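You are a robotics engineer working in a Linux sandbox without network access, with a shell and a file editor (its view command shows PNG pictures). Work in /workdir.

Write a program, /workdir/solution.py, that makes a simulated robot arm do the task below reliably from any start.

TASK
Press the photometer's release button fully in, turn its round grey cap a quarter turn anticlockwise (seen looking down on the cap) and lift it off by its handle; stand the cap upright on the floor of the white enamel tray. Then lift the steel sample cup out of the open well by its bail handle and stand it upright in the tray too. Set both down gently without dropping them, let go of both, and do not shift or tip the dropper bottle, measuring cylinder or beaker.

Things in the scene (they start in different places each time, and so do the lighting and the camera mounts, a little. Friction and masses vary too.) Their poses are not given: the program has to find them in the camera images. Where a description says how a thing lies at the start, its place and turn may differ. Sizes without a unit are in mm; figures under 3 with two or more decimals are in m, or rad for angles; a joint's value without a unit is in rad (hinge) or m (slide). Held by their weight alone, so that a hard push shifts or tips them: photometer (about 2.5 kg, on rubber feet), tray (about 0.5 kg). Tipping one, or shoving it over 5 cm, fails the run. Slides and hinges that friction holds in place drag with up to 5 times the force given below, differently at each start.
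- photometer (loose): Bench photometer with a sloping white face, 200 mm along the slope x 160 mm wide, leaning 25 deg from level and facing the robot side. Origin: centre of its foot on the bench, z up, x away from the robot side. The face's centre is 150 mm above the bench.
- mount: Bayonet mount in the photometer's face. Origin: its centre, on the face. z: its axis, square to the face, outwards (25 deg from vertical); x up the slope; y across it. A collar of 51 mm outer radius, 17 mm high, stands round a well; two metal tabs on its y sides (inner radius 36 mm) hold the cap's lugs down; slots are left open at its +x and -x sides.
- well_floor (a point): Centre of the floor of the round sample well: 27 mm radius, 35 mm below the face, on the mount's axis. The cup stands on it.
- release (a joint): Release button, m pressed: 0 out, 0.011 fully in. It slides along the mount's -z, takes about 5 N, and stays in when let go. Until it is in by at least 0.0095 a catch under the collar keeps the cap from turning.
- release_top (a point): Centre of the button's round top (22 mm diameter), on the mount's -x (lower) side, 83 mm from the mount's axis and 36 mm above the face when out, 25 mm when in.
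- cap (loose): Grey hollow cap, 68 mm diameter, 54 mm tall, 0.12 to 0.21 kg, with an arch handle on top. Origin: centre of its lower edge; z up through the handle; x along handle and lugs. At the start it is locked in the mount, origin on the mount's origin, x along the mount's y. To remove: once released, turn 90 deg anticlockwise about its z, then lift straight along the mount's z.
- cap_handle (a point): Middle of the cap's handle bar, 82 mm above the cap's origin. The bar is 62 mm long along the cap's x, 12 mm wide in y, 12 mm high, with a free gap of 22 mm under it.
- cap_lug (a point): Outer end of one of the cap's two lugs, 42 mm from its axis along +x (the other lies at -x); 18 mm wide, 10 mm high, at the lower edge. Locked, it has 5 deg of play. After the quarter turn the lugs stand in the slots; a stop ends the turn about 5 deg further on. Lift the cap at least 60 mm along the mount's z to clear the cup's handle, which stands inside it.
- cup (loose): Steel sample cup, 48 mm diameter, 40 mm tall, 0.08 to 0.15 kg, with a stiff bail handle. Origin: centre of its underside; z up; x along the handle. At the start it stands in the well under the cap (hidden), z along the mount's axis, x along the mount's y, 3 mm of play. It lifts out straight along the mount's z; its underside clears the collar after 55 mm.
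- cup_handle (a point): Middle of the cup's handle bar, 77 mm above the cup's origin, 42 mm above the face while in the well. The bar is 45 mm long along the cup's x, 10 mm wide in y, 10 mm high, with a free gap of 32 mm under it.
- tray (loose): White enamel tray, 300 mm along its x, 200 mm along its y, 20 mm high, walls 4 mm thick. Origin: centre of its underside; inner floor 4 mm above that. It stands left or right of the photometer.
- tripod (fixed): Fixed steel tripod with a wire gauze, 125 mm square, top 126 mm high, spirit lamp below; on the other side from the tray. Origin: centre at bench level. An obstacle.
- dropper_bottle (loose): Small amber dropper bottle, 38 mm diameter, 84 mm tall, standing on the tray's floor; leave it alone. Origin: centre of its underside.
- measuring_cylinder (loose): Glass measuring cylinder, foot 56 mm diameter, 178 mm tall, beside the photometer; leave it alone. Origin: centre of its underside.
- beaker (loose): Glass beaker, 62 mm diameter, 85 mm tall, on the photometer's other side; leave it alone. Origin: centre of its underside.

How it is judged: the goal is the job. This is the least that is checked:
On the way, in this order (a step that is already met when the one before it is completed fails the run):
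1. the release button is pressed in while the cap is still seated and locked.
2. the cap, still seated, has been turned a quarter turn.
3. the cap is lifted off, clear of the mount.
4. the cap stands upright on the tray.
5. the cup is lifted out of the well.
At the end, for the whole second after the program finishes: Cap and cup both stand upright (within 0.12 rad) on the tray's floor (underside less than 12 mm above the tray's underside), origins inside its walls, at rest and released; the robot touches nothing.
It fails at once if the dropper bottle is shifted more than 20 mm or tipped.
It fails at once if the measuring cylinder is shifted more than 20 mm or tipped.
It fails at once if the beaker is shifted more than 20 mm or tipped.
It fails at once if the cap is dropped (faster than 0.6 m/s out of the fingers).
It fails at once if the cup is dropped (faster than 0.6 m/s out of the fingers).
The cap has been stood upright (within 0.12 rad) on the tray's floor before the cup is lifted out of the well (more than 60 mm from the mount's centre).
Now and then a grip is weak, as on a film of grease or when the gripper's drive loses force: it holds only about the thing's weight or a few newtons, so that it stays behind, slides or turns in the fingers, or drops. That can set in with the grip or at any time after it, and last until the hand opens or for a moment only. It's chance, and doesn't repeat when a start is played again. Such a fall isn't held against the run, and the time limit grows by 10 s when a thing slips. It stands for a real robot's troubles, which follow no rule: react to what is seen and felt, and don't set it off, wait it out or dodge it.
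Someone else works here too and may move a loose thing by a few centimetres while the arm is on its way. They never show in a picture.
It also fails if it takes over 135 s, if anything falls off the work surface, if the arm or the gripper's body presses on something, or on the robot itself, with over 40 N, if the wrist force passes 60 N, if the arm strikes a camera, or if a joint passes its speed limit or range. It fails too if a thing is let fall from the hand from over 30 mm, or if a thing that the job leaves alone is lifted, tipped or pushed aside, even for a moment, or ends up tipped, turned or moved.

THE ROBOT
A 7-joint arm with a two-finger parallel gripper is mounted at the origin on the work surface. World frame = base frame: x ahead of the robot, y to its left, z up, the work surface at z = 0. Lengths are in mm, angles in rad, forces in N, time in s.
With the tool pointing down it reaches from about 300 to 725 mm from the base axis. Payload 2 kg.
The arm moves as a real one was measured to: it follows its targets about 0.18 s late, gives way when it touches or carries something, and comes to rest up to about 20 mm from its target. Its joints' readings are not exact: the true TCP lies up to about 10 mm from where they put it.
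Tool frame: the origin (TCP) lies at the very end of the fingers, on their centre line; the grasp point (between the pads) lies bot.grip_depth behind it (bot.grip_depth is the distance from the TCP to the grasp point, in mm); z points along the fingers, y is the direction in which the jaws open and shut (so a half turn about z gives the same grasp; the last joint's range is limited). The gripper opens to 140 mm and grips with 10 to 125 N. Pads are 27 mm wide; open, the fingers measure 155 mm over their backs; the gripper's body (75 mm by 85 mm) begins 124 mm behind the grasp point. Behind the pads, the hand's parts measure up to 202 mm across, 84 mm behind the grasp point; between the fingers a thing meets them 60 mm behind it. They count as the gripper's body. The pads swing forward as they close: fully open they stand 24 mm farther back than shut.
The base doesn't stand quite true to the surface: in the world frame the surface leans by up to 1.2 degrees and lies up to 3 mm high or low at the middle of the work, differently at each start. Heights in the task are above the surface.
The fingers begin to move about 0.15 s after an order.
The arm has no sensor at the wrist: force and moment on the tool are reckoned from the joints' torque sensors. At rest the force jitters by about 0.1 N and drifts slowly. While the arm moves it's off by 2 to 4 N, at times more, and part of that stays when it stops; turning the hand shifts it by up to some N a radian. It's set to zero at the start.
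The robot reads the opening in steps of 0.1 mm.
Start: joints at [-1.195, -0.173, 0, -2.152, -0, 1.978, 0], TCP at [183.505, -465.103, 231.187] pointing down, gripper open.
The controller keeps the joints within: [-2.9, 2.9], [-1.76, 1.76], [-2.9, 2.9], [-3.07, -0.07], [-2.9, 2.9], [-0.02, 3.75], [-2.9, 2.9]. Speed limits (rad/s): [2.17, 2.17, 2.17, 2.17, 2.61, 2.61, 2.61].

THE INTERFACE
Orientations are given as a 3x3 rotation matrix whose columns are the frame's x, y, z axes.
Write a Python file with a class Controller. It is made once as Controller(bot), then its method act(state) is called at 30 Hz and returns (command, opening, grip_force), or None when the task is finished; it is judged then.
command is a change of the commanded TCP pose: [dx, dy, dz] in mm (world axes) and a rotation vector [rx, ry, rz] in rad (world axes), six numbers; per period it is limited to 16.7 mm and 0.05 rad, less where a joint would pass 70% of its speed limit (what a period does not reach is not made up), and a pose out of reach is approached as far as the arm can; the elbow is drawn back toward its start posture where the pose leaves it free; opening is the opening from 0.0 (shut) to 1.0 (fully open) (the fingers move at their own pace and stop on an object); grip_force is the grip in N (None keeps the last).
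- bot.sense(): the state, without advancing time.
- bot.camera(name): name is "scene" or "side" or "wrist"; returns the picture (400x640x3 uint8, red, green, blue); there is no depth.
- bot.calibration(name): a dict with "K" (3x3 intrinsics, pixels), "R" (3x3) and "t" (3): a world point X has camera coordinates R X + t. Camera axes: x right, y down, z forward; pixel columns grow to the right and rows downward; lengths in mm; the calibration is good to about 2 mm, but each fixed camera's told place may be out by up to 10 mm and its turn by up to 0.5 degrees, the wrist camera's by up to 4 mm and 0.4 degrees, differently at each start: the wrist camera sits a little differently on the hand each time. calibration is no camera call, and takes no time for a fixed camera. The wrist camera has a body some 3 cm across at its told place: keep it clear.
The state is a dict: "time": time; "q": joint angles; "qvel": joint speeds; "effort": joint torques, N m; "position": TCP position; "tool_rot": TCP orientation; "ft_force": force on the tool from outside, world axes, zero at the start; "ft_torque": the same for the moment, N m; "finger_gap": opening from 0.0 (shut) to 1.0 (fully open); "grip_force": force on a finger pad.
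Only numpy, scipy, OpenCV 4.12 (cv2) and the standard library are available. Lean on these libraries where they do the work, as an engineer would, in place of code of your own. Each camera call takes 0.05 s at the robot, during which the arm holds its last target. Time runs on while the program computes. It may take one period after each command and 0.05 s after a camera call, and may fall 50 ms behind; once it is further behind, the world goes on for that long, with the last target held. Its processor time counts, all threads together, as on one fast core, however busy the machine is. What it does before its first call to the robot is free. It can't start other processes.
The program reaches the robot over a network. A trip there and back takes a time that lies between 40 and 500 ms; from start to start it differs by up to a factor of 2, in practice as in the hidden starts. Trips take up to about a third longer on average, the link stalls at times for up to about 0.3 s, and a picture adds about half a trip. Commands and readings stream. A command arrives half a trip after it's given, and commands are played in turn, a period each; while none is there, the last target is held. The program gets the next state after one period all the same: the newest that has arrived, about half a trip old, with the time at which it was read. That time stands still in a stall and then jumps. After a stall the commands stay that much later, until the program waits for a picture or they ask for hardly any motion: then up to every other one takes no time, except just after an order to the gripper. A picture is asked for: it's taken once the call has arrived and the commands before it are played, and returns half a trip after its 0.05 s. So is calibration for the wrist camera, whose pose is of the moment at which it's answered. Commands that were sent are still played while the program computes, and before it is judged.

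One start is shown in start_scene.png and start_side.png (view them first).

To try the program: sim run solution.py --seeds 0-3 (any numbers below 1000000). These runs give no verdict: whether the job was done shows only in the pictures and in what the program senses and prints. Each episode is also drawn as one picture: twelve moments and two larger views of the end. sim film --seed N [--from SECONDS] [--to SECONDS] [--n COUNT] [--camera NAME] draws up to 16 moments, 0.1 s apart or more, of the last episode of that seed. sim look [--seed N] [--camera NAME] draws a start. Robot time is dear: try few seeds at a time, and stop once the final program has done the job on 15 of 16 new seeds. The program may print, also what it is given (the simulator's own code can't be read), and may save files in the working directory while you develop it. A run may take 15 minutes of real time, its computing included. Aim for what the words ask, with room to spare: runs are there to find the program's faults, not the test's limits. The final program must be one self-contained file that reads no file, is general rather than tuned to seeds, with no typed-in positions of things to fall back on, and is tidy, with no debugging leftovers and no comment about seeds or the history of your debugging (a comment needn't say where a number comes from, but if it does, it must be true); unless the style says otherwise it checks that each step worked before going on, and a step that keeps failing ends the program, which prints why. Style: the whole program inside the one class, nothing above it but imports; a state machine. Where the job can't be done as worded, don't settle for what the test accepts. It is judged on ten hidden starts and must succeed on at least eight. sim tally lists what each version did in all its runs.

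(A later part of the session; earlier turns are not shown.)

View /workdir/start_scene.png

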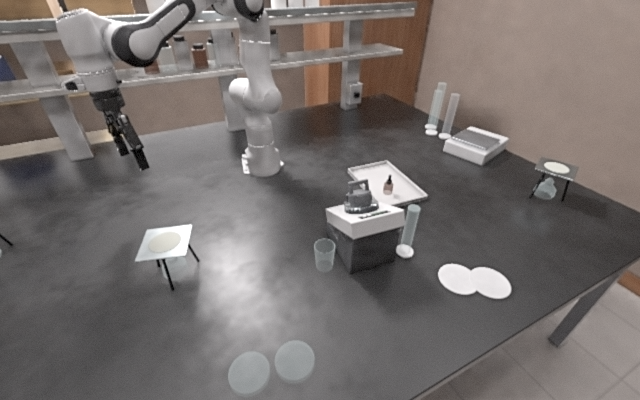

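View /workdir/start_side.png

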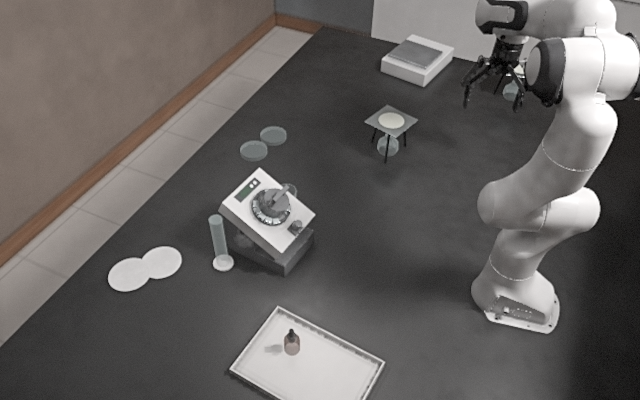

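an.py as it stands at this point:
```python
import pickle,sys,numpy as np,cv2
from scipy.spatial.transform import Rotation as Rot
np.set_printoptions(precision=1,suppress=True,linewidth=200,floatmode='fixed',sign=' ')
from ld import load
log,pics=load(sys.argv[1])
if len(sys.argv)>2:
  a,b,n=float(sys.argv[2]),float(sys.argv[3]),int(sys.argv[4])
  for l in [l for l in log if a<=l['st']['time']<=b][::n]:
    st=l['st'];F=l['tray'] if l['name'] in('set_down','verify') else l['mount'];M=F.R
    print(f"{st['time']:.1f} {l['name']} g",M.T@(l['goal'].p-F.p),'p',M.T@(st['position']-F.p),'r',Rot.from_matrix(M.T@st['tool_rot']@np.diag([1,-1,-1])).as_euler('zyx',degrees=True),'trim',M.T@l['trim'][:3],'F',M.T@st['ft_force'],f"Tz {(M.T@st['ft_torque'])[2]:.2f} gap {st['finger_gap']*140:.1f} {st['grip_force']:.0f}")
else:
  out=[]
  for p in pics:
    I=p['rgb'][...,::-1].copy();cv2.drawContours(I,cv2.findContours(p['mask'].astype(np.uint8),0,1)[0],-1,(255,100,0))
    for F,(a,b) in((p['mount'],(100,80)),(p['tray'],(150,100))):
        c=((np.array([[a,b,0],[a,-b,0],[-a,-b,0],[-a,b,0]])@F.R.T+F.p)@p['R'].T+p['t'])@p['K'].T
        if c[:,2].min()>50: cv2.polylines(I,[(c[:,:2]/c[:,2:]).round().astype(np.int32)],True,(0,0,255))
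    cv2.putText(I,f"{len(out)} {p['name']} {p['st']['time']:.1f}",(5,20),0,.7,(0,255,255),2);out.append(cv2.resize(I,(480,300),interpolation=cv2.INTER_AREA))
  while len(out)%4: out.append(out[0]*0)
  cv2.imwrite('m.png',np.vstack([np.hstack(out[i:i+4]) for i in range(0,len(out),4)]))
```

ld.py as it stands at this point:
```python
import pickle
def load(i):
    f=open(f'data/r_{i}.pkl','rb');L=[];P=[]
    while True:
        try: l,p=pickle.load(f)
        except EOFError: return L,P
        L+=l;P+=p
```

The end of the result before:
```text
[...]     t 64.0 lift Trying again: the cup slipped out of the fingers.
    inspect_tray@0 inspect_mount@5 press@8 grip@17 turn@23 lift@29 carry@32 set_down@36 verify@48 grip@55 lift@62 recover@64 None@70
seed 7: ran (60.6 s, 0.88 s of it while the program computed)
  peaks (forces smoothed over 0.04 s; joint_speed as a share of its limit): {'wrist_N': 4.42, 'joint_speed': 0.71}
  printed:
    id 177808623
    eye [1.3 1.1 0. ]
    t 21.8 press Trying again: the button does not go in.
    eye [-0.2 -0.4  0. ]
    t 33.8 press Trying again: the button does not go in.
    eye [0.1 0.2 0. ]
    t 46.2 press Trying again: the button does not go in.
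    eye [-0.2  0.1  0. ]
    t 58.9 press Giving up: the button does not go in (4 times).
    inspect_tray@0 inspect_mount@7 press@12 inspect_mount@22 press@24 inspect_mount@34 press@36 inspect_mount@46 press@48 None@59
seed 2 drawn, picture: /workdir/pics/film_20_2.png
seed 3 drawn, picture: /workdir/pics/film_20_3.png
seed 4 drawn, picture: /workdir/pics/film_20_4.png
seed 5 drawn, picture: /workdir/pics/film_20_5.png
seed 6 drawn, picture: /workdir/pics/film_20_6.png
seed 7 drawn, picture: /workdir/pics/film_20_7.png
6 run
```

```bash
cd /workdir; python3 an.py 1766068285; cp m.png m3.png; python3 an.py 177808623; echo S2; python3 an.py 1766066283 21 31 8; echo S3; python3 an.py 1766068285 18 33 12;  python3 an.py 1766068285 47 57 10; echo S6; python3 an.py 1773099984 60 65 5; echo S7; python3 an.py 177808623 10 22 15; python3 -c "
from ld import *
import numpy as np
np.set_printoptions(precision=2,suppress=True,linewidth=200)
L,P=load('177808623')
for l in L[:400:12]: print(round(l['st']['time'],1),l['st']['q'],l['st']['qvel'],l['goal'].p-l['st']['position'])"
```

View /workdir/m3.png

```text
S2
21.0 grip g [  0.0   0.0  63.2] p [-0.3  1.0 64.2] r [-90.3   0.2   0.4] trim [ 10.9   2.9   0.5] F [-1.2 -1.2  0.3] Tz 0.08 gap 40.0 0
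21.3 grip g [  0.0   0.0  63.2] p [-0.3  0.5 63.8] r [-90.2   0.3   0.4] trim [ 10.9   2.9   0.5] F [-1.4 -1.1  0.2] Tz 0.08 gap 40.0 0
21.5 grip g [  0.0   0.0  63.2] p [-0.3  0.5 63.7] r [-90.2   0.2   0.4] trim [ 10.9   2.9   0.5] F [-1.3 -1.1  0.3] Tz 0.09 gap 40.0 0
21.9 grip g [  0.0   0.0  63.2] p [  0.0   0.8  63.8] r [-90.1   0.2   0.4] trim [ 10.9   2.9   0.5] F [-1.8 -1.4  0.8] Tz 0.10 gap 10.0 46
22.1 grip g [  0.0   0.0  63.2] p [-0.0  0.9 63.8] r [-90.1   0.2   0.4] trim [ 10.9   2.9   0.5] F [-1.7 -1.5  0.7] Tz 0.09 gap 10.0 46
22.3 turn g [-0.0  0.9 63.8] p [-0.1  0.8 63.7] r [-90.1   0.2   0.4] trim [11.0  2.0 -0.1] F [-1.7 -1.4  0.7] Tz 0.10 gap 10.0 46
22.7 turn g [-0.0  0.9 63.8] p [-0.0  0.9 63.8] r [-90.1   0.2   0.4] trim [11.0  2.0 -0.1] F [-1.7 -1.5  0.6] Tz 0.09 gap 10.0 46
22.9 turn g [-0.0  0.9 63.8] p [-0.0  0.9 63.8] r [-90.1   0.2   0.4] trim [11.0  2.0 -0.1] F [-1.8 -1.5  0.7] Tz 0.10 gap 10.0 46
23.2 turn g [-0.0  0.9 63.8] p [  0.2   0.4  63.8] r [-87.7   0.1   0.2] trim [11.0  2.0 -0.1] F [-1.8 -2.1  1.8] Tz 0.10 gap 10.0 46
23.4 turn g [-0.0  0.9 63.8] p [ 0.4 -0.1 63.8] r [-83.3   0.1   0.1] trim [11.0  2.0 -0.1] F [-2.0 -1.6  2.7] Tz 0.03 gap 10.0 46
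23.6 turn g [-0.0  0.9 63.8] p [  0.5   0.4  63.9] r [-78.9   0.0   0.0] trim [11.0  2.0 -0.1] F [-1.7 -1.7  3.4] Tz 0.06 gap 10.0 46
24.0 turn g [-0.0  0.9 63.8] p [  0.5   0.8  64.0] r [-76.3  -0.0  -0.1] trim [11.0  2.0 -0.1] F [-1.6 -2.0  3.9] Tz 0.07 gap 10.0 46
24.2 turn g [-0.0  0.9 63.8] p [  0.5   0.8  64.0] r [-76.2  -0.0  -0.1] trim [11.0  2.0 -0.1] F [-1.4 -1.8  4.1] Tz 0.04 gap 10.0 46
24.5 turn g [-0.0  0.9 63.8] p [  0.5   0.8  64.0] r [-76.2  -0.0  -0.1] trim [11.0  2.0 -0.1] F [-1.3 -1.9  4.0] Tz 0.06 gap 10.0 46
24.7 turn g [-0.0  0.8 63.8] p [  0.5   0.8  64.0] r [-76.2  -0.0  -0.1] trim [11.0  2.0 -0.1] F [-1.3 -1.9  4.0] Tz 0.05 gap 10.0 46
25.1 turn g [-0.0  0.7 63.8] p [  0.5   0.8  64.0] r [-75.5  -0.0  -0.1] trim [11.0  2.0 -0.1] F [-1.5 -1.9  3.6] Tz 0.05 gap 10.0 46
25.3 turn g [-0.0  0.6 63.8] p [  0.5   1.1  64.0] r [-72.8  -0.0  -0.1] trim [11.0  2.0 -0.1] F [-2.4 -1.4  3.8] Tz -0.03 gap 10.0 46
25.6 turn g [-0.0  0.5 63.8] p [  0.5   1.3  64.1] r [-67.3  -0.1  -0.0] trim [11.0  2.0 -0.1] F [-2.4 -2.5  5.9] Tz 0.05 gap 10.0 46
25.8 turn g [-0.0  0.3 63.8] p [  0.8   1.2  64.3] r [-60.2  -0.1  -0.0] trim [11.0  2.0 -0.1] F [-3.1 -2.0  7.0] Tz -0.05 gap 10.0 47
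26.0 turn g [-0.0  0.2 63.8] p [  1.0   0.9  64.5] r [-54.6  -0.1  -0.1] trim [11.0  2.0 -0.1] F [-4.0 -1.6  8.4] Tz -0.11 gap 10.0 47
26.4 turn g [-0.0  0.1 63.8] p [  0.8   1.6  64.7] r [-38.3  -0.1  -0.0] trim [11.0  2.0 -0.1] F [-8.2 -2.5  8.7] Tz -0.24 gap 10.0 47
26.6 turn g [-0.0  0.0 63.8] p [  1.0   1.0  64.7] r [-29.5  -0.1  -0.0] trim [11.0  2.0 -0.1] F [-7.6 -3.9  8.4] Tz -0.22 gap 10.0 47
26.9 turn g [-0.0  0.0 63.8] p [  1.1   0.7  65.0] r [-15.7  -0.1  -0.0] trim [11.0  2.0 -0.1] F [-7.4 -1.7 10.5] Tz -0.30 gap 10.0 47
27.2 turn g [-0.0 -0.0 63.8] p [  0.9   1.2  65.4] r [-7.5 -0.2 -0.0] trim [11.0  2.0 -0.1] F [-7.0 -1.1  9.1] Tz -0.16 gap 10.0 47
27.4 turn g [-0.0 -0.0 63.8] p [  1.0   1.0  65.6] r [-2.0 -0.2 -0.0] trim [11.0  2.0 -0.1] F [-7.9 -1.8 10.7] Tz -0.18 gap 10.0 47
27.7 turn g [-0.0 -0.0 63.8] p [  0.9   0.6  65.6] r [ 1.4 -0.2 -0.0] trim [11.0  2.0 -0.1] F [-7.2 -1.4 10.7] Tz -0.14 gap 10.0 47
28.0 turn g [-0.0 -0.0 63.8] p [  0.9   0.5  65.6] r [ 2.1 -0.2 -0.0] trim [11.0  2.0 -0.1] F [-7.3 -1.2 10.6] Tz -0.18 gap 10.0 47
28.3 lift g [-0.0 -0.0 64.2] p [  0.8   0.6  65.6] r [ 2.1 -0.2 -0.0] trim [-9.1 -1.8 -0.5] F [-7.3 -1.2 10.6] Tz -0.16 gap 10.0 47
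28.5 lift g [  0.0   0.0  66.9] p [  0.9   0.6  65.7] r [ 2.1 -0.2 -0.0] trim [-9.4 -2.0 -0.5] F [-7.3 -1.2 10.5] Tz -0.16 gap 10.0 47
28.8 lift g [-0.0 -0.0 72.2] p [  0.3   0.3  65.5] r [ 2.1 -0.1 -0.1] trim [-9.5 -2.1 -0.2] F [-3.3 -0.4  9.0] Tz -0.06 gap 10.0 47
29.1 lift g [-0.0 -0.0 79.8] p [-0.4  0.3 65.4] r [ 2.1  0.0 -0.1] trim [-8.9 -2.0 -0.0] F [-0.5  0.2  6.7] Tz 0.03 gap 10.0 47
29.3 lift g [ 0.0 -0.0 89.0] p [-0.5  0.4 65.6] r [ 2.3  0.0 -0.1] trim [-8.6 -2.0 -0.0] F [ 0.2  0.3  3.7] Tz 0.04 gap 10.0 46
29.6 lift g [ 0.0 -0.0 99.2] p [-2.0  0.5 66.1] r [ 2.6  0.3 -0.2] trim [-8.3 -2.2 -0.3] F [ 0.1  1.0  0.1] Tz 0.04 gap 10.0 46
29.9 lift g [ -0.0  -0.0 109.7] p [-2.1  0.6 69.9] r [ 2.7  0.3 -0.3] trim [-7.7 -2.5  0.5] F [-0.8  0.6 -0.8] Tz -0.03 gap 10.0 46
30.1 lift g [  0.0  -0.0 119.9] p [-1.7  0.2 78.8] r [ 2.9  0.3 -0.5] trim [-7.5 -2.5  0.6] F [-0.6  1.0 -1.4] Tz -0.01 gap 10.0 46
S3
18.0 press g [-83.0  -0.0  61.0] p [-79.3  -9.0 112.3] r [-89.3   0.3   0.9] trim [ 0.0  0.0  0.0] F [-0.7 -1.7  0.6] Tz -0.01 gap 0.0 0
19.1 press g [-88.8  22.5  86.0] p [-88.6  21.9  74.1] r [-89.8   1.9   1.8] trim [ 0.0  0.0  0.0] F [ 0.7 -1.8 -1.6] Tz 0.05 gap 0.0 0
19.5 press g [-83.6   2.1  86.8] p [-88.6  21.9  74.0] r [-89.8   2.0   1.8] trim [ 0.0  0.0  0.0] F [ 0.7 -1.8 -1.5] Tz 0.04 gap 0.0 0
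19.9 press g [-83.0  -0.0  61.0] p [-81.3  24.1  88.2] r [-89.6   0.6   2.1] trim [ 0.0  0.0  0.0] F [ 1.0  0.3 -0.9] Tz 0.06 gap 0.0 0
20.2 press g [-83.0  -0.0  61.0] p [-77.4   3.2  91.4] r [-90.0   0.2   2.2] trim [ 0.0  0.0  0.0] F [-1.4 -1.5 -0.3] Tz -0.05 gap 0.0 0
21.3 press g [-85.3  11.4  91.0] p [-85.3  12.8  72.7] r [-92.3   2.0   1.4] trim [ 0.0  0.0  0.0] F [-0.3 -1.1 -0.3] Tz -0.00 gap 0.0 0
21.7 press g [-83.0   0.0  77.4] p [-85.3  12.8  72.7] r [-92.3   2.0   1.4] trim [ 0.0  0.0  0.0] F [-0.2 -1.2 -0.3] Tz 0.01 gap 0.0 0
22.1 press g [-83.0   0.0  61.0] p [-76.2  10.6  88.2] r [-91.9   0.4   1.4] trim [ 0.0  0.0  0.0] F [-1.1  0.6 -2.1] Tz -0.02 gap 0.0 0
23.3 press g [-82.8   1.8  65.0] p [-82.7   3.6  69.0] r [-90.6   1.8   1.9] trim [-0.5  0.0 -6.2] F [ 0.3 -0.6 -0.2] Tz 0.02 gap 0.0 0
23.6 press g [-83.0  -0.0  56.2] p [-82.7   3.6  69.0] r [-90.6   1.8   1.9] trim [-0.5  0.1 -6.2] F [ 0.4 -0.6 -0.3] Tz 0.01 gap 0.0 0
24.1 press g [-83.0  -0.0  49.8] p [-81.1   2.1  59.9] r [-88.8   0.2   0.8] trim [-2.1 -0.4 -6.2] F [ 0.4 -0.8 -0.3] Tz 0.05 gap 0.0 0
24.5 press g [-83.0  -0.0  43.4] p [-82.2   2.6  56.4] r [-88.7  -0.0   0.8] trim [-1.8 -1.8 -6.2] F [ 0.2 -0.5 -0.1] Tz 0.02 gap 0.0 0
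24.8 press g [-83.0  -0.0  37.0] p [-83.3   1.3  51.4] r [-88.8  -0.1   0.5] trim [-0.9 -1.9 -6.2] F [-0.5 -0.4 -0.6] Tz -0.03 gap 0.0 0
25.3 press g [-83.0  -0.0  30.6] p [-83.1  -0.1  44.4] r [-89.3  -0.1   0.1] trim [-1.4 -1.3 -6.2] F [-0.5  0.6 -0.2] Tz -0.03 gap 0.0 0
25.6 press g [-83.0  -0.0  24.2] p [-82.5  -0.0  39.2] r [-89.4  -0.1   0.2] trim [-1.9 -1.6 -6.2] F [-0.6 -0.4 -0.9] Tz -0.03 gap 0.0 0
26.1 press g [-83.0  -0.0  17.8] p [-82.8   0.4  31.3] r [-89.7   0.0   0.2] trim [-1.5 -2.0 -6.2] F [-0.5 -0.5 -0.8] Tz -0.02 gap 0.0 0
26.5 press g [-83.0  -0.0  11.4] p [-83.1  -0.2  24.9] r [-89.9  -0.0  -0.0] trim [-1.5 -1.5 -6.2] F [-0.1  0.2 -0.7] Tz -0.01 gap 0.0 0
26.9 press g [-83.0  -0.0   5.0] p [-82.7  -0.4  18.4] r [-89.9  -0.0  -0.0] trim [-1.8 -1.3 -6.2] F [ 0.1 -1.1 -0.5] Tz -0.00 gap 0.0 0
27.2 press g [-83.0  -0.0  -1.4] p [-82.6  -0.1  13.9] r [-89.9  -0.0   0.0] trim [-1.8 -1.6 -6.2] F [ 0.2 -1.5 -0.8] Tz 0.01 gap 0.0 0
27.7 press g [-83.0  -0.0  -7.8] p [-82.8  -0.1   7.6] r [-90.0  -0.0  -0.1] trim [-1.8 -1.4 -6.2] F [-3.3 -1.4  4.7] Tz -0.02 gap -0.0 3
28.1 press g [-83.0  -0.0 -14.2] p [-82.7  -0.1   7.4] r [-90.0  -0.1  -0.2] trim [-2.0 -1.3 -6.2] F [-4.7 -1.4  8.9] Tz -0.04 gap 0.0 5
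28.5 press g [-83.0  -0.0 -20.6] p [-82.6  -0.0   6.2] r [-89.9  -0.3  -0.2] trim [-2.1 -1.4 -6.2] F [-4.7 -0.9 10.2] Tz -0.02 gap 0.0 6
28.9 press g [-83.0  -0.0 -27.0] p [-81.6   0.6   0.4] r [-90.0  -0.5  -0.1] trim [-2.6 -1.7 -6.2] F [-3.6  0.1 10.2] Tz -0.01 gap 0.0 6
29.3 press g [-83.0  -0.0 -33.4] p [-81.1   0.9  -2.8] r [-90.0  -0.6  -0.1] trim [-3.5 -2.1 -6.2] F [-6.0  0.4 17.6] Tz 0.00 gap 0.0 9
29.6 press g [-83.0  -0.0  26.6] p [-81.1   0.9  -2.9] r [-90.0  -0.5  -0.2] trim [ 1.5  1.1  5.0] F [-5.9  0.9 19.5] Tz 0.02 gap 0.0 10
30.1 press g [-83.0  -0.0  85.9] p [-81.0   0.6  -1.2] r [-89.4  -0.1   0.8] trim [ 1.1  0.9  5.0] F [ 0.3  0.4 -0.8] Tz 0.02 gap -0.0 0
30.4 inspect_mount g [-75.1  -0.0 106.8] p [-75.6  -6.5  23.8] r [-88.8   1.6   2.1] trim [-0.7  4.8  5.2] F [ 0.1 -1.2 -2.9] Tz 0.01 gap -0.0 0
30.9 inspect_mount g [ -7.9  -0.0 145.4] p [-73.4  -6.4  88.1] r [-88.6   1.0   1.9] trim [-0.7  4.8  5.2] F [ 0.3 -1.7 -0.2] Tz 0.03 gap -0.0 0
31.2 inspect_mount g [  0.0  -0.0 150.0] p [-65.6  -1.8 108.4] r [-87.8  -0.1   1.6] trim [-0.7  4.8  5.2] F [-2.4 -1.1 -2.9] Tz -0.03 gap 51.5 0
32.4 press g [  20.9   10.0  153.1] p [  36.9    7.7  153.4] r [-87.4  10.6  -1.8] trim [ 0.2  5.1  5.0] F [-0.6 -0.9 -1.0] Tz -0.04 gap 140.0 0
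32.8 press g [-60.3   2.2 127.2] p [  36.9    7.6  153.4] r [-87.4  10.6  -1.8] trim [ 0.2  5.1  5.0] F [-0.5 -1.0 -1.1] Tz -0.06 gap 139.0 0
47.0 grip g [  0.0   0.0  63.2] p [  1.0   0.7  63.9] r [-90.1   0.0   0.2] trim [-3.0  1.0 10.8] F [-0.7 -0.6 -0.7] Tz -0.03 gap 40.0 0
47.4 grip g [  0.0   0.0  63.2] p [  0.6   0.5  63.6] r [-90.1   0.0   0.1] trim [-3.0  1.0 10.8] F [-1.7 -0.8  1.4] Tz -0.01 gap 9.9 46
47.7 turn g [  0.6   0.5  63.6] p [  0.6   0.5  63.6] r [-90.1   0.0   0.1] trim [-3.7  0.5 10.4] F [-1.7 -0.8  1.4] Tz -0.01 gap 9.9 46
48.0 turn g [  0.6   0.5  63.6] p [  0.6   0.5  63.6] r [-90.1   0.0   0.1] trim [-3.7  0.5 10.4] F [-1.6 -0.7  1.4] Tz -0.03 gap 9.9 46
48.4 turn g [  0.6   0.5  63.6] p [  0.6   0.4  63.6] r [-89.9   0.0   0.0] trim [-3.7  0.5 10.4] F [-1.2 -0.0  1.0] Tz -0.03 gap 9.9 46
48.7 turn g [  0.6   0.5  63.6] p [ 1.3 -0.2 63.8] r [-84.4  -0.1  -0.5] trim [-3.7  0.5 10.4] F [-1.3  0.3  2.3] Tz -0.10 gap 9.9 46
49.0 turn g [  0.6   0.5  63.6] p [  1.4   0.1  63.8] r [-78.5  -0.1  -0.6] trim [-3.7  0.5 10.4] F [-2.0  0.6  4.4] Tz -0.13 gap 9.9 47
49.4 turn g [  0.6   0.5  63.6] p [  1.4   0.2  63.8] r [-77.8  -0.1  -0.6] trim [-3.7  0.5 10.4] F [-2.3 -0.1  4.7] Tz -0.16 gap 9.9 47
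49.7 turn g [  0.6   0.5  63.6] p [  1.5   0.2  63.8] r [-77.7  -0.1  -0.6] trim [-3.7  0.5 10.4] F [-2.1 -0.0  4.9] Tz -0.14 gap 9.9 47
50.0 turn g [  0.6   0.5  63.6] p [  1.4   0.2  63.8] r [-77.6  -0.1  -0.6] trim [-3.7  0.5 10.4] F [-2.1 -0.1  4.9] Tz -0.15 gap 9.9 47
50.4 turn g [  0.5   0.4  63.6] p [  1.5   0.2  63.8] r [-76.9  -0.1  -0.6] trim [-3.7  0.5 10.4] F [-2.7  0.2  5.7] Tz -0.14 gap 9.9 47
50.7 turn g [  0.4   0.3  63.6] p [  1.3   0.2  63.9] r [-71.2  -0.1  -0.5] trim [-3.7  0.5 10.4] F [-4.8  0.7  7.1] Tz -0.20 gap 9.9 47
51.0 turn g [  0.3   0.2  63.6] p [  1.1   0.3  63.9] r [-61.5  -0.1  -0.4] trim [-3.7  0.5 10.4] F [-3.9  1.6  6.5] Tz -0.13 gap 9.9 47
51.4 turn g [  0.2   0.1  63.6] p [  1.4   0.3  64.0] r [-49.4  -0.2  -0.3] trim [-3.7  0.5 10.4] F [-5.1  1.3  6.2] Tz -0.20 gap 9.9 47
51.7 turn g [  0.1   0.1  63.6] p [  0.8   0.2  64.2] r [-37.4  -0.2  -0.2] trim [-3.7  0.5 10.4] F [-7.8 -0.2  7.8] Tz -0.26 gap 9.9 47
52.0 turn g [  0.0   0.0  63.6] p [ 0.9 -0.5 64.2] r [-22.4  -0.3  -0.1] trim [-3.7  0.5 10.4] F [-7.2  0.8  9.2] Tz -0.19 gap 9.9 47
52.4 turn g [-0.0  0.0 63.6] p [ 0.5 -0.1 64.3] r [-9.9 -0.3 -0.1] trim [-3.7  0.5 10.4] F [-7.1  0.7  8.1] Tz -0.14 gap 9.9 47
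52.7 turn g [-0.0  0.0 63.6] p [  0.6   0.1  64.4] r [-2.1 -0.3 -0.0] trim [-3.7  0.5 10.4] F [-6.6 -0.9  8.7] Tz -0.15 gap 9.9 47
53.1 turn g [-0.0  0.0 63.6] p [  0.7   0.1  64.5] r [ 0.5 -0.3 -0.0] trim [-3.7  0.5 10.4] F [-7.0 -1.7  8.6] Tz -0.18 gap 9.9 47
53.3 lift g [  0.0   0.0  63.7] p [ 0.6 -0.1 64.5] r [ 0.8 -0.3 -0.1] trim [ 2.8 -0.4 -8.5] F [-6.9 -0.7  8.0] Tz -0.17 gap 9.9 47
53.7 lift g [-0.0  0.0 66.6] p [  0.6   0.2  64.8] r [ 1.3 -0.3 -0.2] trim [ 2.5 -0.4 -8.6] F [-5.4 -0.4  2.4] Tz -0.09 gap 9.9 46
54.0 lift g [-0.0  0.0 73.5] p [ 0.8 -0.7 64.2] r [ 1.8 -0.2  0.3] trim [ 2.4 -0.5 -8.5] F [-9.9 -1.3 17.5] Tz -0.11 gap 9.9 48
54.4 lift g [  0.0   0.0  83.6] p [ 0.6 -1.2 64.1] r [ 2.9  0.1  1.2] trim [ 2.4  0.4 -8.4] F [-7.9 -2.0 13.8] Tz -0.14 gap 9.9 47
54.6 lift g [-0.0  0.0 95.8] p [ 0.6 -1.4 64.2] r [ 3.2  0.3  1.3] trim [ 2.1  0.7 -7.8] F [-6.6 -1.2  9.7] Tz -0.08 gap 9.9 47
55.1 lift g [ -0.0   0.0 108.8] p [ 0.9 -0.5 64.9] r [ 3.8  0.4  0.8] trim [ 1.8  0.6 -4.3] F [-4.1 -1.0 -0.4] Tz -0.04 gap 9.9 46
55.3 lift g [   0.0    0.0  121.3] p [  1.2   0.1  66.2] r [ 4.2  0.6  0.5] trim [ 1.4  0.3  2.1] F [-3.5 -1.2 -1.8] Tz -0.04 gap 9.9 46
55.6 lift g [   0.0    0.0  131.9] p [  1.9   0.1  72.8] r [ 4.4  1.1  0.2] trim [ 0.8  0.4  9.5] F [-4.4 -0.5 -2.0] Tz -0.03 gap 9.9 46
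56.0 lift g [   0.0    0.0  139.5] p [ 5.8 -2.1 95.4] r [ 3.9  0.6  0.2] trim [-1.2  1.6 10.2] F [-2.9  0.3 -2.9] Tz 0.03 gap 9.9 46
S6
60.0 grip g [-0.0 -0.0 23.2] p [-0.6 -1.2 27.1] r [-90.0  -0.1  -0.2] trim [ 9.8  3.7  0.3] F [ 2.0 -0.4 -0.1] Tz -0.19 gap 40.0 0
60.2 grip g [-0.0 -0.0 23.2] p [-0.8 -1.3 25.6] r [-90.0  -0.1  -0.2] trim [ 10.2   3.8   0.7] F [ 2.3 -0.6  0.7] Tz -0.22 gap 40.0 0
60.3 grip g [-0.0 -0.0 23.2] p [-0.9 -1.2 24.6] r [-90.0  -0.0  -0.2] trim [ 10.6   3.9   0.8] F [ 2.0 -0.4  0.9] Tz -0.19 gap 40.0 0
60.5 grip g [-0.0 -0.0 23.2] p [-0.9 -0.9 24.0] r [-90.0  -0.0  -0.2] trim [ 10.6   3.9   0.8] F [ 2.2 -0.3  0.4] Tz -0.24 gap 40.0 0
60.7 grip g [-0.0 -0.0 23.2] p [-0.8 -0.8 23.8] r [-90.0  -0.0  -0.2] trim [ 10.6   3.9   0.8] F [ 1.9 -0.3  0.5] Tz -0.22 gap 40.0 0
60.8 grip g [-0.0 -0.0 23.2] p [-0.6 -0.8 23.9] r [-89.9  -0.0  -0.2] trim [ 10.6   3.9   0.8] F [ 1.9 -0.4  0.3] Tz -0.17 gap 40.0 0
61.0 grip g [-0.0 -0.0 23.2] p [ 0.1 -0.7 24.3] r [-89.9  -0.1  -0.2] trim [ 10.6   3.9   0.8] F [ 1.9 -0.1 -0.2] Tz -0.23 gap 40.0 0
61.2 grip g [-0.0 -0.0 23.2] p [ 0.3 -0.8 24.3] r [-89.9  -0.1  -0.2] trim [ 10.6   3.9   0.8] F [ 1.9 -0.3 -0.3] Tz -0.22 gap 19.7 0
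61.4 grip g [-0.0 -0.0 23.2] p [ 0.4 -0.7 24.3] r [-89.9  -0.1  -0.2] trim [ 10.6   3.9   0.8] F [ 1.2 -0.6  0.6] Tz -0.19 gap 7.9 46
61.5 grip g [-0.0 -0.0 23.2] p [ 0.1 -0.7 23.9] r [-89.9  -0.1  -0.3] trim [ 10.6   3.9   0.8] F [ 1.0 -0.2  0.4] Tz -0.21 gap 9.4 13
61.6 grip g [-0.0 -0.0 23.2] p [ 0.1 -0.8 23.9] r [-89.9  -0.1  -0.3] trim [ 10.6   3.9   0.8] F [ 1.1 -0.2  0.6] Tz -0.22 gap 9.7 7
61.8 lift g [ 0.1 -0.8 24.1] p [ 0.1 -0.7 23.9] r [-89.9  -0.1  -0.3] trim [-8.4 -3.7 -0.1] F [ 1.1 -0.1  0.7] Tz -0.20 gap 9.7 7
62.0 lift g [ 0.1 -0.8 25.3] p [ 0.1 -0.8 23.9] r [-89.9  -0.1  -0.3] trim [-8.4 -3.7 -0.1] F [ 1.1 -0.0  0.6] Tz -0.21 gap 9.7 7
62.2 lift g [ 0.1 -0.7 27.5] p [ 0.1 -0.8 23.9] r [-89.9  -0.1  -0.3] trim [-8.4 -3.7 -0.1] F [ 1.1 -0.1  0.5] Tz -0.22 gap 9.7 7
62.4 lift g [ 0.1 -0.7 30.7] p [ 0.2 -0.8 23.9] r [-89.9  -0.1  -0.3] trim [-8.4 -3.7 -0.1] F [ 1.0  0.0  0.4] Tz -0.22 gap 9.7 7
62.5 lift g [ 0.1 -0.7 34.7] p [-0.7 -1.0 23.6] r [-89.9   0.0  -0.4] trim [-8.3 -3.7 -0.0] F [ 2.1 -0.1  1.0] Tz -0.25 gap 9.7 7
62.7 lift g [ 0.1 -0.7 39.6] p [-2.8 -1.1 23.2] r [-89.7   0.3  -0.5] trim [-7.2 -3.6  0.2] F [ 3.4  0.1 -0.3] Tz -0.32 gap 9.7 7
62.9 lift g [ 0.1 -0.7 45.1] p [-2.9 -1.0 23.2] r [-89.7   0.3  -0.5] trim [-6.5 -3.5  0.4] F [ 3.5 -0.1 -0.5] Tz -0.29 gap 9.7 7
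63.0 lift g [ 0.1 -0.6 51.1] p [-2.9 -1.0 23.2] r [-89.7   0.3  -0.6] trim [-6.0 -3.5  0.8] F [ 3.6 -0.2 -0.3] Tz -0.29 gap 9.7 7
63.2 lift g [ 0.1 -0.6 57.4] p [-3.1 -0.9 23.5] r [-89.7   0.4  -0.6] trim [-5.7 -3.5  1.6] F [ 3.6 -0.2 -1.2] Tz -0.29 gap 9.7 7
63.3 lift g [ 0.1 -0.6 63.9] p [-2.8 -0.7 25.3] r [-89.7   0.3  -0.6] trim [-5.5 -3.5  2.7] F [ 3.2 -0.8 -1.4] Tz -0.18 gap 9.7 7
63.5 lift g [ 0.1 -0.5 70.4] p [-2.1 -0.8 31.4] r [-89.6   0.3  -0.7] trim [-5.7 -3.6  3.0] F [ 2.6 -1.7 -1.2] Tz -0.07 gap 9.7 6
63.7 lift g [ 0.0 -0.5 76.8] p [-1.6 -1.3 36.5] r [-89.6   0.3  -0.9] trim [-5.8 -3.4  2.7] F [ 1.8 -1.3 -1.0] Tz -0.08 gap 9.6 7
63.8 lift g [ 0.0 -0.5 82.8] p [-1.0 -1.9 42.9] r [-89.6   0.3  -1.0] trim [-5.7 -3.1  2.3] F [ 0.8 -1.2 -1.7] Tz -0.01 gap 9.4 7
64.0 recover g [ 0.0 -0.5 87.2] p [ 0.5 -2.6 51.9] r [-89.6   0.2  -1.2] trim [-5.7 -2.7  1.8] F [ 0.1 -1.0 -0.7] Tz 0.08 gap 0.4 0
64.2 recover g [ 0.0 -0.5 87.2] p [ 2.4 -3.2 59.6] r [-89.5  -0.0  -1.3] trim [-5.7 -2.7  1.8] F [ 1.4 -0.6  0.1] Tz -0.11 gap 0.0 0
64.3 recover g [ 0.0 -0.5 87.2] p [ 3.4 -3.6 65.0] r [-89.5  -0.1  -1.3] trim [-5.7 -2.7  1.8] F [ 1.6 -1.3  0.1] Tz -0.05 gap 0.0 0
64.5 recover g [ 0.0 -0.5 87.2] p [ 4.3 -3.5 73.6] r [-89.6  -0.2  -1.2] trim [-5.7 -2.7  1.8] F [ 0.7 -1.2  0.2] Tz 0.04 gap 0.0 0
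64.7 recover g [ 0.0 -0.5 87.2] p [ 4.4 -3.3 77.4] r [-89.6  -0.3  -1.1] trim [-5.7 -2.7  1.8] F [ 0.5 -0.5  0.8] Tz -0.02 gap 0.0 0
64.8 recover g [ 0.0 -0.5 87.2] p [ 4.4 -3.2 80.5] r [-89.7  -0.3  -1.0] trim [-5.7 -2.7  1.8] F [ 0.1 -0.8  0.6] Tz 0.06 gap 12.0 0
S7
10.0 inspect_mount g [ -5.0   7.4 152.8] p [-30.8  57.1 175.5] r [-130.5    3.6   -9.6] trim [ 0.0  0.0  0.0] F [-0.2 -2.0  1.5] Tz -0.16 gap 140.0 0
10.5 inspect_mount g [ -0.0  -0.0 150.0] p [ -1.5  28.3 179.7] r [-116.8   -1.4   -9.0] trim [ 0.0  0.0  0.0] F [-0.5 -0.4  1.4] Tz -0.20 gap 140.0 0
11.9 press g [ -4.1  -4.2 135.0] p [-15.4  22.3 149.4] r [-106.6    2.8   -0.4] trim [ 0.0  0.0  0.0] F [ 2.0 -3.4 -0.5] Tz -0.00 gap 140.0 0
12.4 press g [-82.4  -0.0 120.1] p [-17.1  22.3 149.3] r [-106.3    2.7   -0.5] trim [ 0.0  0.0  0.0] F [ 2.5 -3.4 -0.0] Tz -0.03 gap 117.7 0
13.0 press g [-83.0   0.0  65.4] p [-87.7  25.3 137.5] r [-104.9    0.7   -3.0] trim [ 0.0  0.0  0.0] F [-1.5 -1.4  1.7] Tz -0.14 gap 0.1 0
13.5 press g [-83.0   0.0  61.0] p [-98.6  19.7  87.9] r [-106.0    1.9   -4.6] trim [ 0.0  0.0  0.0] F [ 0.9 -1.8  0.9] Tz -0.12 gap 0.0 0
14.6 press g [-86.2   3.7  64.3] p [-98.8  18.5  77.6] r [-106.2    1.8   -4.2] trim [ 17.4 -20.3 -16.1] F [-0.3 -2.9  0.8] Tz -0.20 gap 0.0 0
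15.2 press g [-83.0  -0.0  55.7] p [-101.5   12.8   71.9] r [-96.7  -0.7  -3.3] trim [ 17.0 -19.9 -16.0] F [ 1.5 -1.7  0.6] Tz -0.05 gap 0.0 0
15.6 press g [-83.0  -0.0  47.7] p [-126.3   28.1   64.9] r [-102.9   -0.8   -5.3] trim [ 30.4 -19.4  -5.9] F [-0.6 -2.3  1.5] Tz -0.22 gap 0.0 0
16.1 press g [-83.0  -0.0  39.7] p [-112.8   26.2   65.2] r [-105.3    0.4   -5.7] trim [ 36.7 -20.1   7.3] F [-1.1 -1.0  1.3] Tz -0.24 gap 0.0 0
16.6 press g [-83.0  -0.0  31.7] p [-104.8   23.9   70.3] r [-104.7    0.2   -7.5] trim [ 37.4 -20.2   8.5] F [-1.2 -1.6  0.5] Tz -0.28 gap 0.0 0
17.1 press g [-83.0  -0.0  23.7] p [-101.0   26.0   69.3] r [-105.0    0.5   -6.9] trim [ 37.4 -20.2   8.5] F [-0.9 -2.5  0.4] Tz -0.29 gap 0.0 0
17.6 press g [-83.0  -0.0  15.7] p [-102.9   23.4   61.2] r [-104.7    1.4   -7.2] trim [ 37.4 -20.2   8.5] F [ 0.2 -1.2  1.5] Tz -0.18 gap 0.0 0
18.2 press g [-83.0  -0.0   7.7] p [-106.5   23.0   53.8] r [-104.6    2.1   -7.5] trim [ 37.4 -20.2   8.5] F [-0.2 -1.8  2.0] Tz -0.22 gap 0.0 0
18.6 press g [-83.0  -0.0  -0.3] p [-107.7   23.2   47.3] r [-104.7    2.4   -7.5] trim [ 37.4 -20.2   8.5] F [-0.2 -2.7  1.8] Tz -0.25 gap 0.0 0
19.1 press g [-83.0  -0.0  -8.3] p [-105.7   24.1   39.3] r [-104.8    2.2   -7.4] trim [ 37.4 -20.2   8.5] F [-0.3 -3.1  0.6] Tz -0.24 gap 0.0 0
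19.6 press g [-83.0  -0.0 -16.3] p [-104.8   25.1   31.3] r [-105.1    2.4   -7.1] trim [ 37.4 -20.2   8.5] F [-1.0 -1.5  0.7] Tz -0.25 gap 0.0 0
20.1 press g [-83.0  -0.0 -24.3] p [-104.5   25.8   23.0] r [-105.1    2.3   -7.1] trim [ 37.4 -20.2   8.5] F [-0.2 -1.5  1.5] Tz -0.21 gap 0.0 0
20.7 press g [-83.0  -0.0 -32.3] p [-104.5   26.5   14.8] r [-105.0    2.1   -7.0] trim [ 37.4 -20.2   8.5] F [ 0.2 -1.6  1.8] Tz -0.18 gap 0.0 0
21.1 press g [-83.0  -0.0   0.3] p [-104.5   26.6    6.8] r [-105.0    2.0   -7.1] trim [-11.6  -3.2 -21.7] F [-0.3 -2.4  2.6] Tz -0.23 gap 0.0 0
21.7 press g [-83.0  -0.0  66.8] p [-158.9   50.8  -10.8] r [-106.0   -0.3   -2.4] trim [ 16.6 -21.3  -9.3] F [-1.7 -0.8 -2.1] Tz -0.11 gap 0.0 0
0.0 [-1.2  -0.17  0.   -2.15  0.    1.98 -0.  ] [ 0. -0.  0. -0.  0.  0. -0.] [0. 0. 0.]
1.8 [-1.2  -0.17  0.   -2.15 -0.    1.98 -0.  ] [ 0. -0. -0.  0.  0.  0.  0.] [ 0.    0.02 46.2 ]
2.2 [-1.2  -0.17 -0.   -2.12  0.    1.96  0.  ] [ 0.   -0.02  0.    0.27  0.   -0.29  0.  ] [ 1.32 19.12 40.23]
2.6 [-1.19 -0.19 -0.   -2.05 -0.    1.88 -0.  ] [ 0.01 -0.01 -0.    0.   -0.   -0.05 -0.02] [13.22 85.03  5.12]
3.0 [-1.16 -0.25  0.01 -2.11  0.    1.86 -0.07] [ 0.15 -0.36  0.06 -0.33 -0.   -0.06 -0.3 ] [ 23.92 162.91   6.42]
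3.5 [-1.06 -0.46  0.05 -2.29  0.01  1.81 -0.22] [ 0.31 -0.6   0.1  -0.45  0.07 -0.15 -0.38] [ 30.55 209.93   2.77]
3.8 [-0.89 -0.72  0.11 -2.45  0.07  1.72 -0.37] [ 0.58 -0.65  0.21 -0.36  0.17 -0.26 -0.28] [ 34.88 240.41   1.38]
4.2 [-0.59 -0.92  0.22 -2.55  0.17  1.63 -0.46] [ 0.89 -0.31  0.35 -0.09  0.3  -0.11 -0.11] [ 35.92 240.45   1.01]
4.6 [-0.24 -0.93  0.36 -2.53  0.27  1.63 -0.5 ] [ 0.79  0.27  0.33  0.23  0.15  0.18 -0.11] [ 47.33 214.74   6.47]
5.0 [ 0.   -0.71  0.46 -2.38  0.29  1.73 -0.55] [ 0.47  0.79  0.24  0.55 -0.02  0.26 -0.19] [ 43.37 176.76   3.37]
5.4 [ 0.16 -0.38  0.53 -2.13  0.19  1.8  -0.62] [ 0.34  0.76  0.1   0.62 -0.33  0.06 -0.14] [ 29.79 104.32   2.67]
5.8 [ 0.28 -0.13  0.55 -1.91  0.07  1.8  -0.66] [ 0.24  0.46  0.    0.41 -0.22  0.   -0.08] [13.11 29.84  2.95]
6.9 [ 0.45 -0.02  0.42 -1.81  0.02  1.8  -0.68] [-0. -0. -0. -0.  0. -0. -0.] [ 4.28 -4.26  3.46]
7.3 [ 0.46 -0.02  0.42 -1.81  0.02  1.8  -0.69] [ 0.08  0.   -0.08  0.   -0.01  0.   -0.03] [ 11.47 -19.19   2.68]
7.7 [ 0.5  -0.02  0.37 -1.81  0.01  1.8  -0.76] [ 0.12  0.01 -0.15  0.02 -0.06 -0.07 -0.38] [ 22.04 -43.4    1.46]
8.1 [ 0.53 -0.01  0.32 -1.8  -0.02  1.76 -0.96] [ 0.08  0.02 -0.14  0.03 -0.13 -0.11 -0.74] [ 32.47 -63.97   0.82]
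8.5 [ 0.56 -0.01  0.26 -1.79 -0.1   1.72 -1.36] [ 0.06  0.   -0.12 -0.   -0.21 -0.07 -1.06] [ 35.4  -74.41   0.06]
8.9 [ 0.58 -0.01  0.21 -1.81 -0.19  1.71 -1.8 ] [ 0.05 -0.08 -0.13 -0.16 -0.25  0.   -1.22] [ 34.04 -85.19   0.13]
9.2 [ 0.6  -0.07  0.17 -1.9  -0.27  1.75 -2.2 ] [ 0.03 -0.28 -0.17 -0.4  -0.23  0.29 -1.28] [ 38.06 -87.79  -0.99]
9.7 [ 0.63 -0.22  0.05 -2.12 -0.37  1.92 -2.79] [ 0.58 -0.31 -0.74 -0.41 -0.37  0.27 -0.88] [ 24.33 -61.08  -1.42]
10.1 [ 1.2  -0.36 -0.49 -2.2  -0.62  1.93 -2.88] [ 1.51 -0.43 -1.32 -0.09 -0.77 -0.17 -0.  ] [ 18.72 -57.15 -12.53]
10.5 [ 1.72 -0.65 -0.87 -2.21 -0.98  1.7  -2.89] [ 1.2  -1.23 -0.57 -0.03 -1.07 -1.05 -0.03] [  7.99 -30.48 -26.3 ]
10.9 [ 2.16 -1.23 -0.93 -2.23 -1.39  1.18 -2.89] [ 0.8  -1.21  0.08  0.   -0.63 -0.93 -0.  ] [  8.5  -11.78 -26.1 ]
12.3 [ 2.26 -1.43 -0.92 -2.24 -1.46  1.09 -2.89] [-0. -0.  0. -0. -0. -0.  0.] [-32.35 -19.2  -39.46]
12.6 [ 2.26 -1.43 -0.92 -2.29 -1.46  1.08 -2.86] [-0.   -0.   -0.03 -0.37  0.07 -0.03  0.33] [-34.16 -18.37 -57.63]
13.1 [ 2.26 -1.43 -0.95 -2.43 -1.42  1.08 -2.72] [-0.01  0.   -0.05 -0.08  0.    0.    0.04] [ 34.78 -36.31 -61.34]
13.5 [ 2.2  -1.43 -1.06 -2.46 -1.48  1.16 -2.72] [-0.17 -0.   -0.3  -0.1  -0.19  0.22  0.  ] [ 20.79 -25.66 -16.33]
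14.5 [ 2.18 -1.42 -1.08 -2.48 -1.49  1.2  -2.72] [ 0.  0. -0. -0. -0. -0. -0.] [  9.07 -12.45  -3.95]
14.9 [ 2.17 -1.42 -1.08 -2.49 -1.5   1.21 -2.77] [-0.18 -0.    0.   -0.1  -0.12  0.1  -0.6 ] [ 15.9  -21.62  -8.78]
15.3 [ 2.14 -1.44 -1.09 -2.59 -1.54  1.23 -2.87] [ 0.09  0.04 -0.05 -0.08 -0.    0.01  0.48] [ 35.36 -26.9   -0.86]
15.7 [ 2.2  -1.35 -1.14 -2.53 -1.51  1.25 -2.68] [-0.08  0.22 -0.01  0.09  0.09  0.24 -0.  ] [ 37.7  -38.92   2.3 ]
16.1 [ 2.16 -1.28 -1.14 -2.5  -1.46  1.32 -2.68] [ 0.    0.19 -0.    0.1   0.15  0.07 -0.05] [ 31.23 -34.38  -8.54]
16.6 [ 2.16 -1.2  -1.14 -2.46 -1.42  1.34 -2.7 ] [ 0.    0.12 -0.    0.05  0.05  0.04 -0.03] [ 30.16 -32.27 -21.46]
17.0 [ 2.16 -1.18 -1.14 -2.45 -1.41  1.36 -2.71] [-0.05  0.   -0.    0.    0.    0.06 -0.02] [ 29.77 -35.45 -29.78]
```

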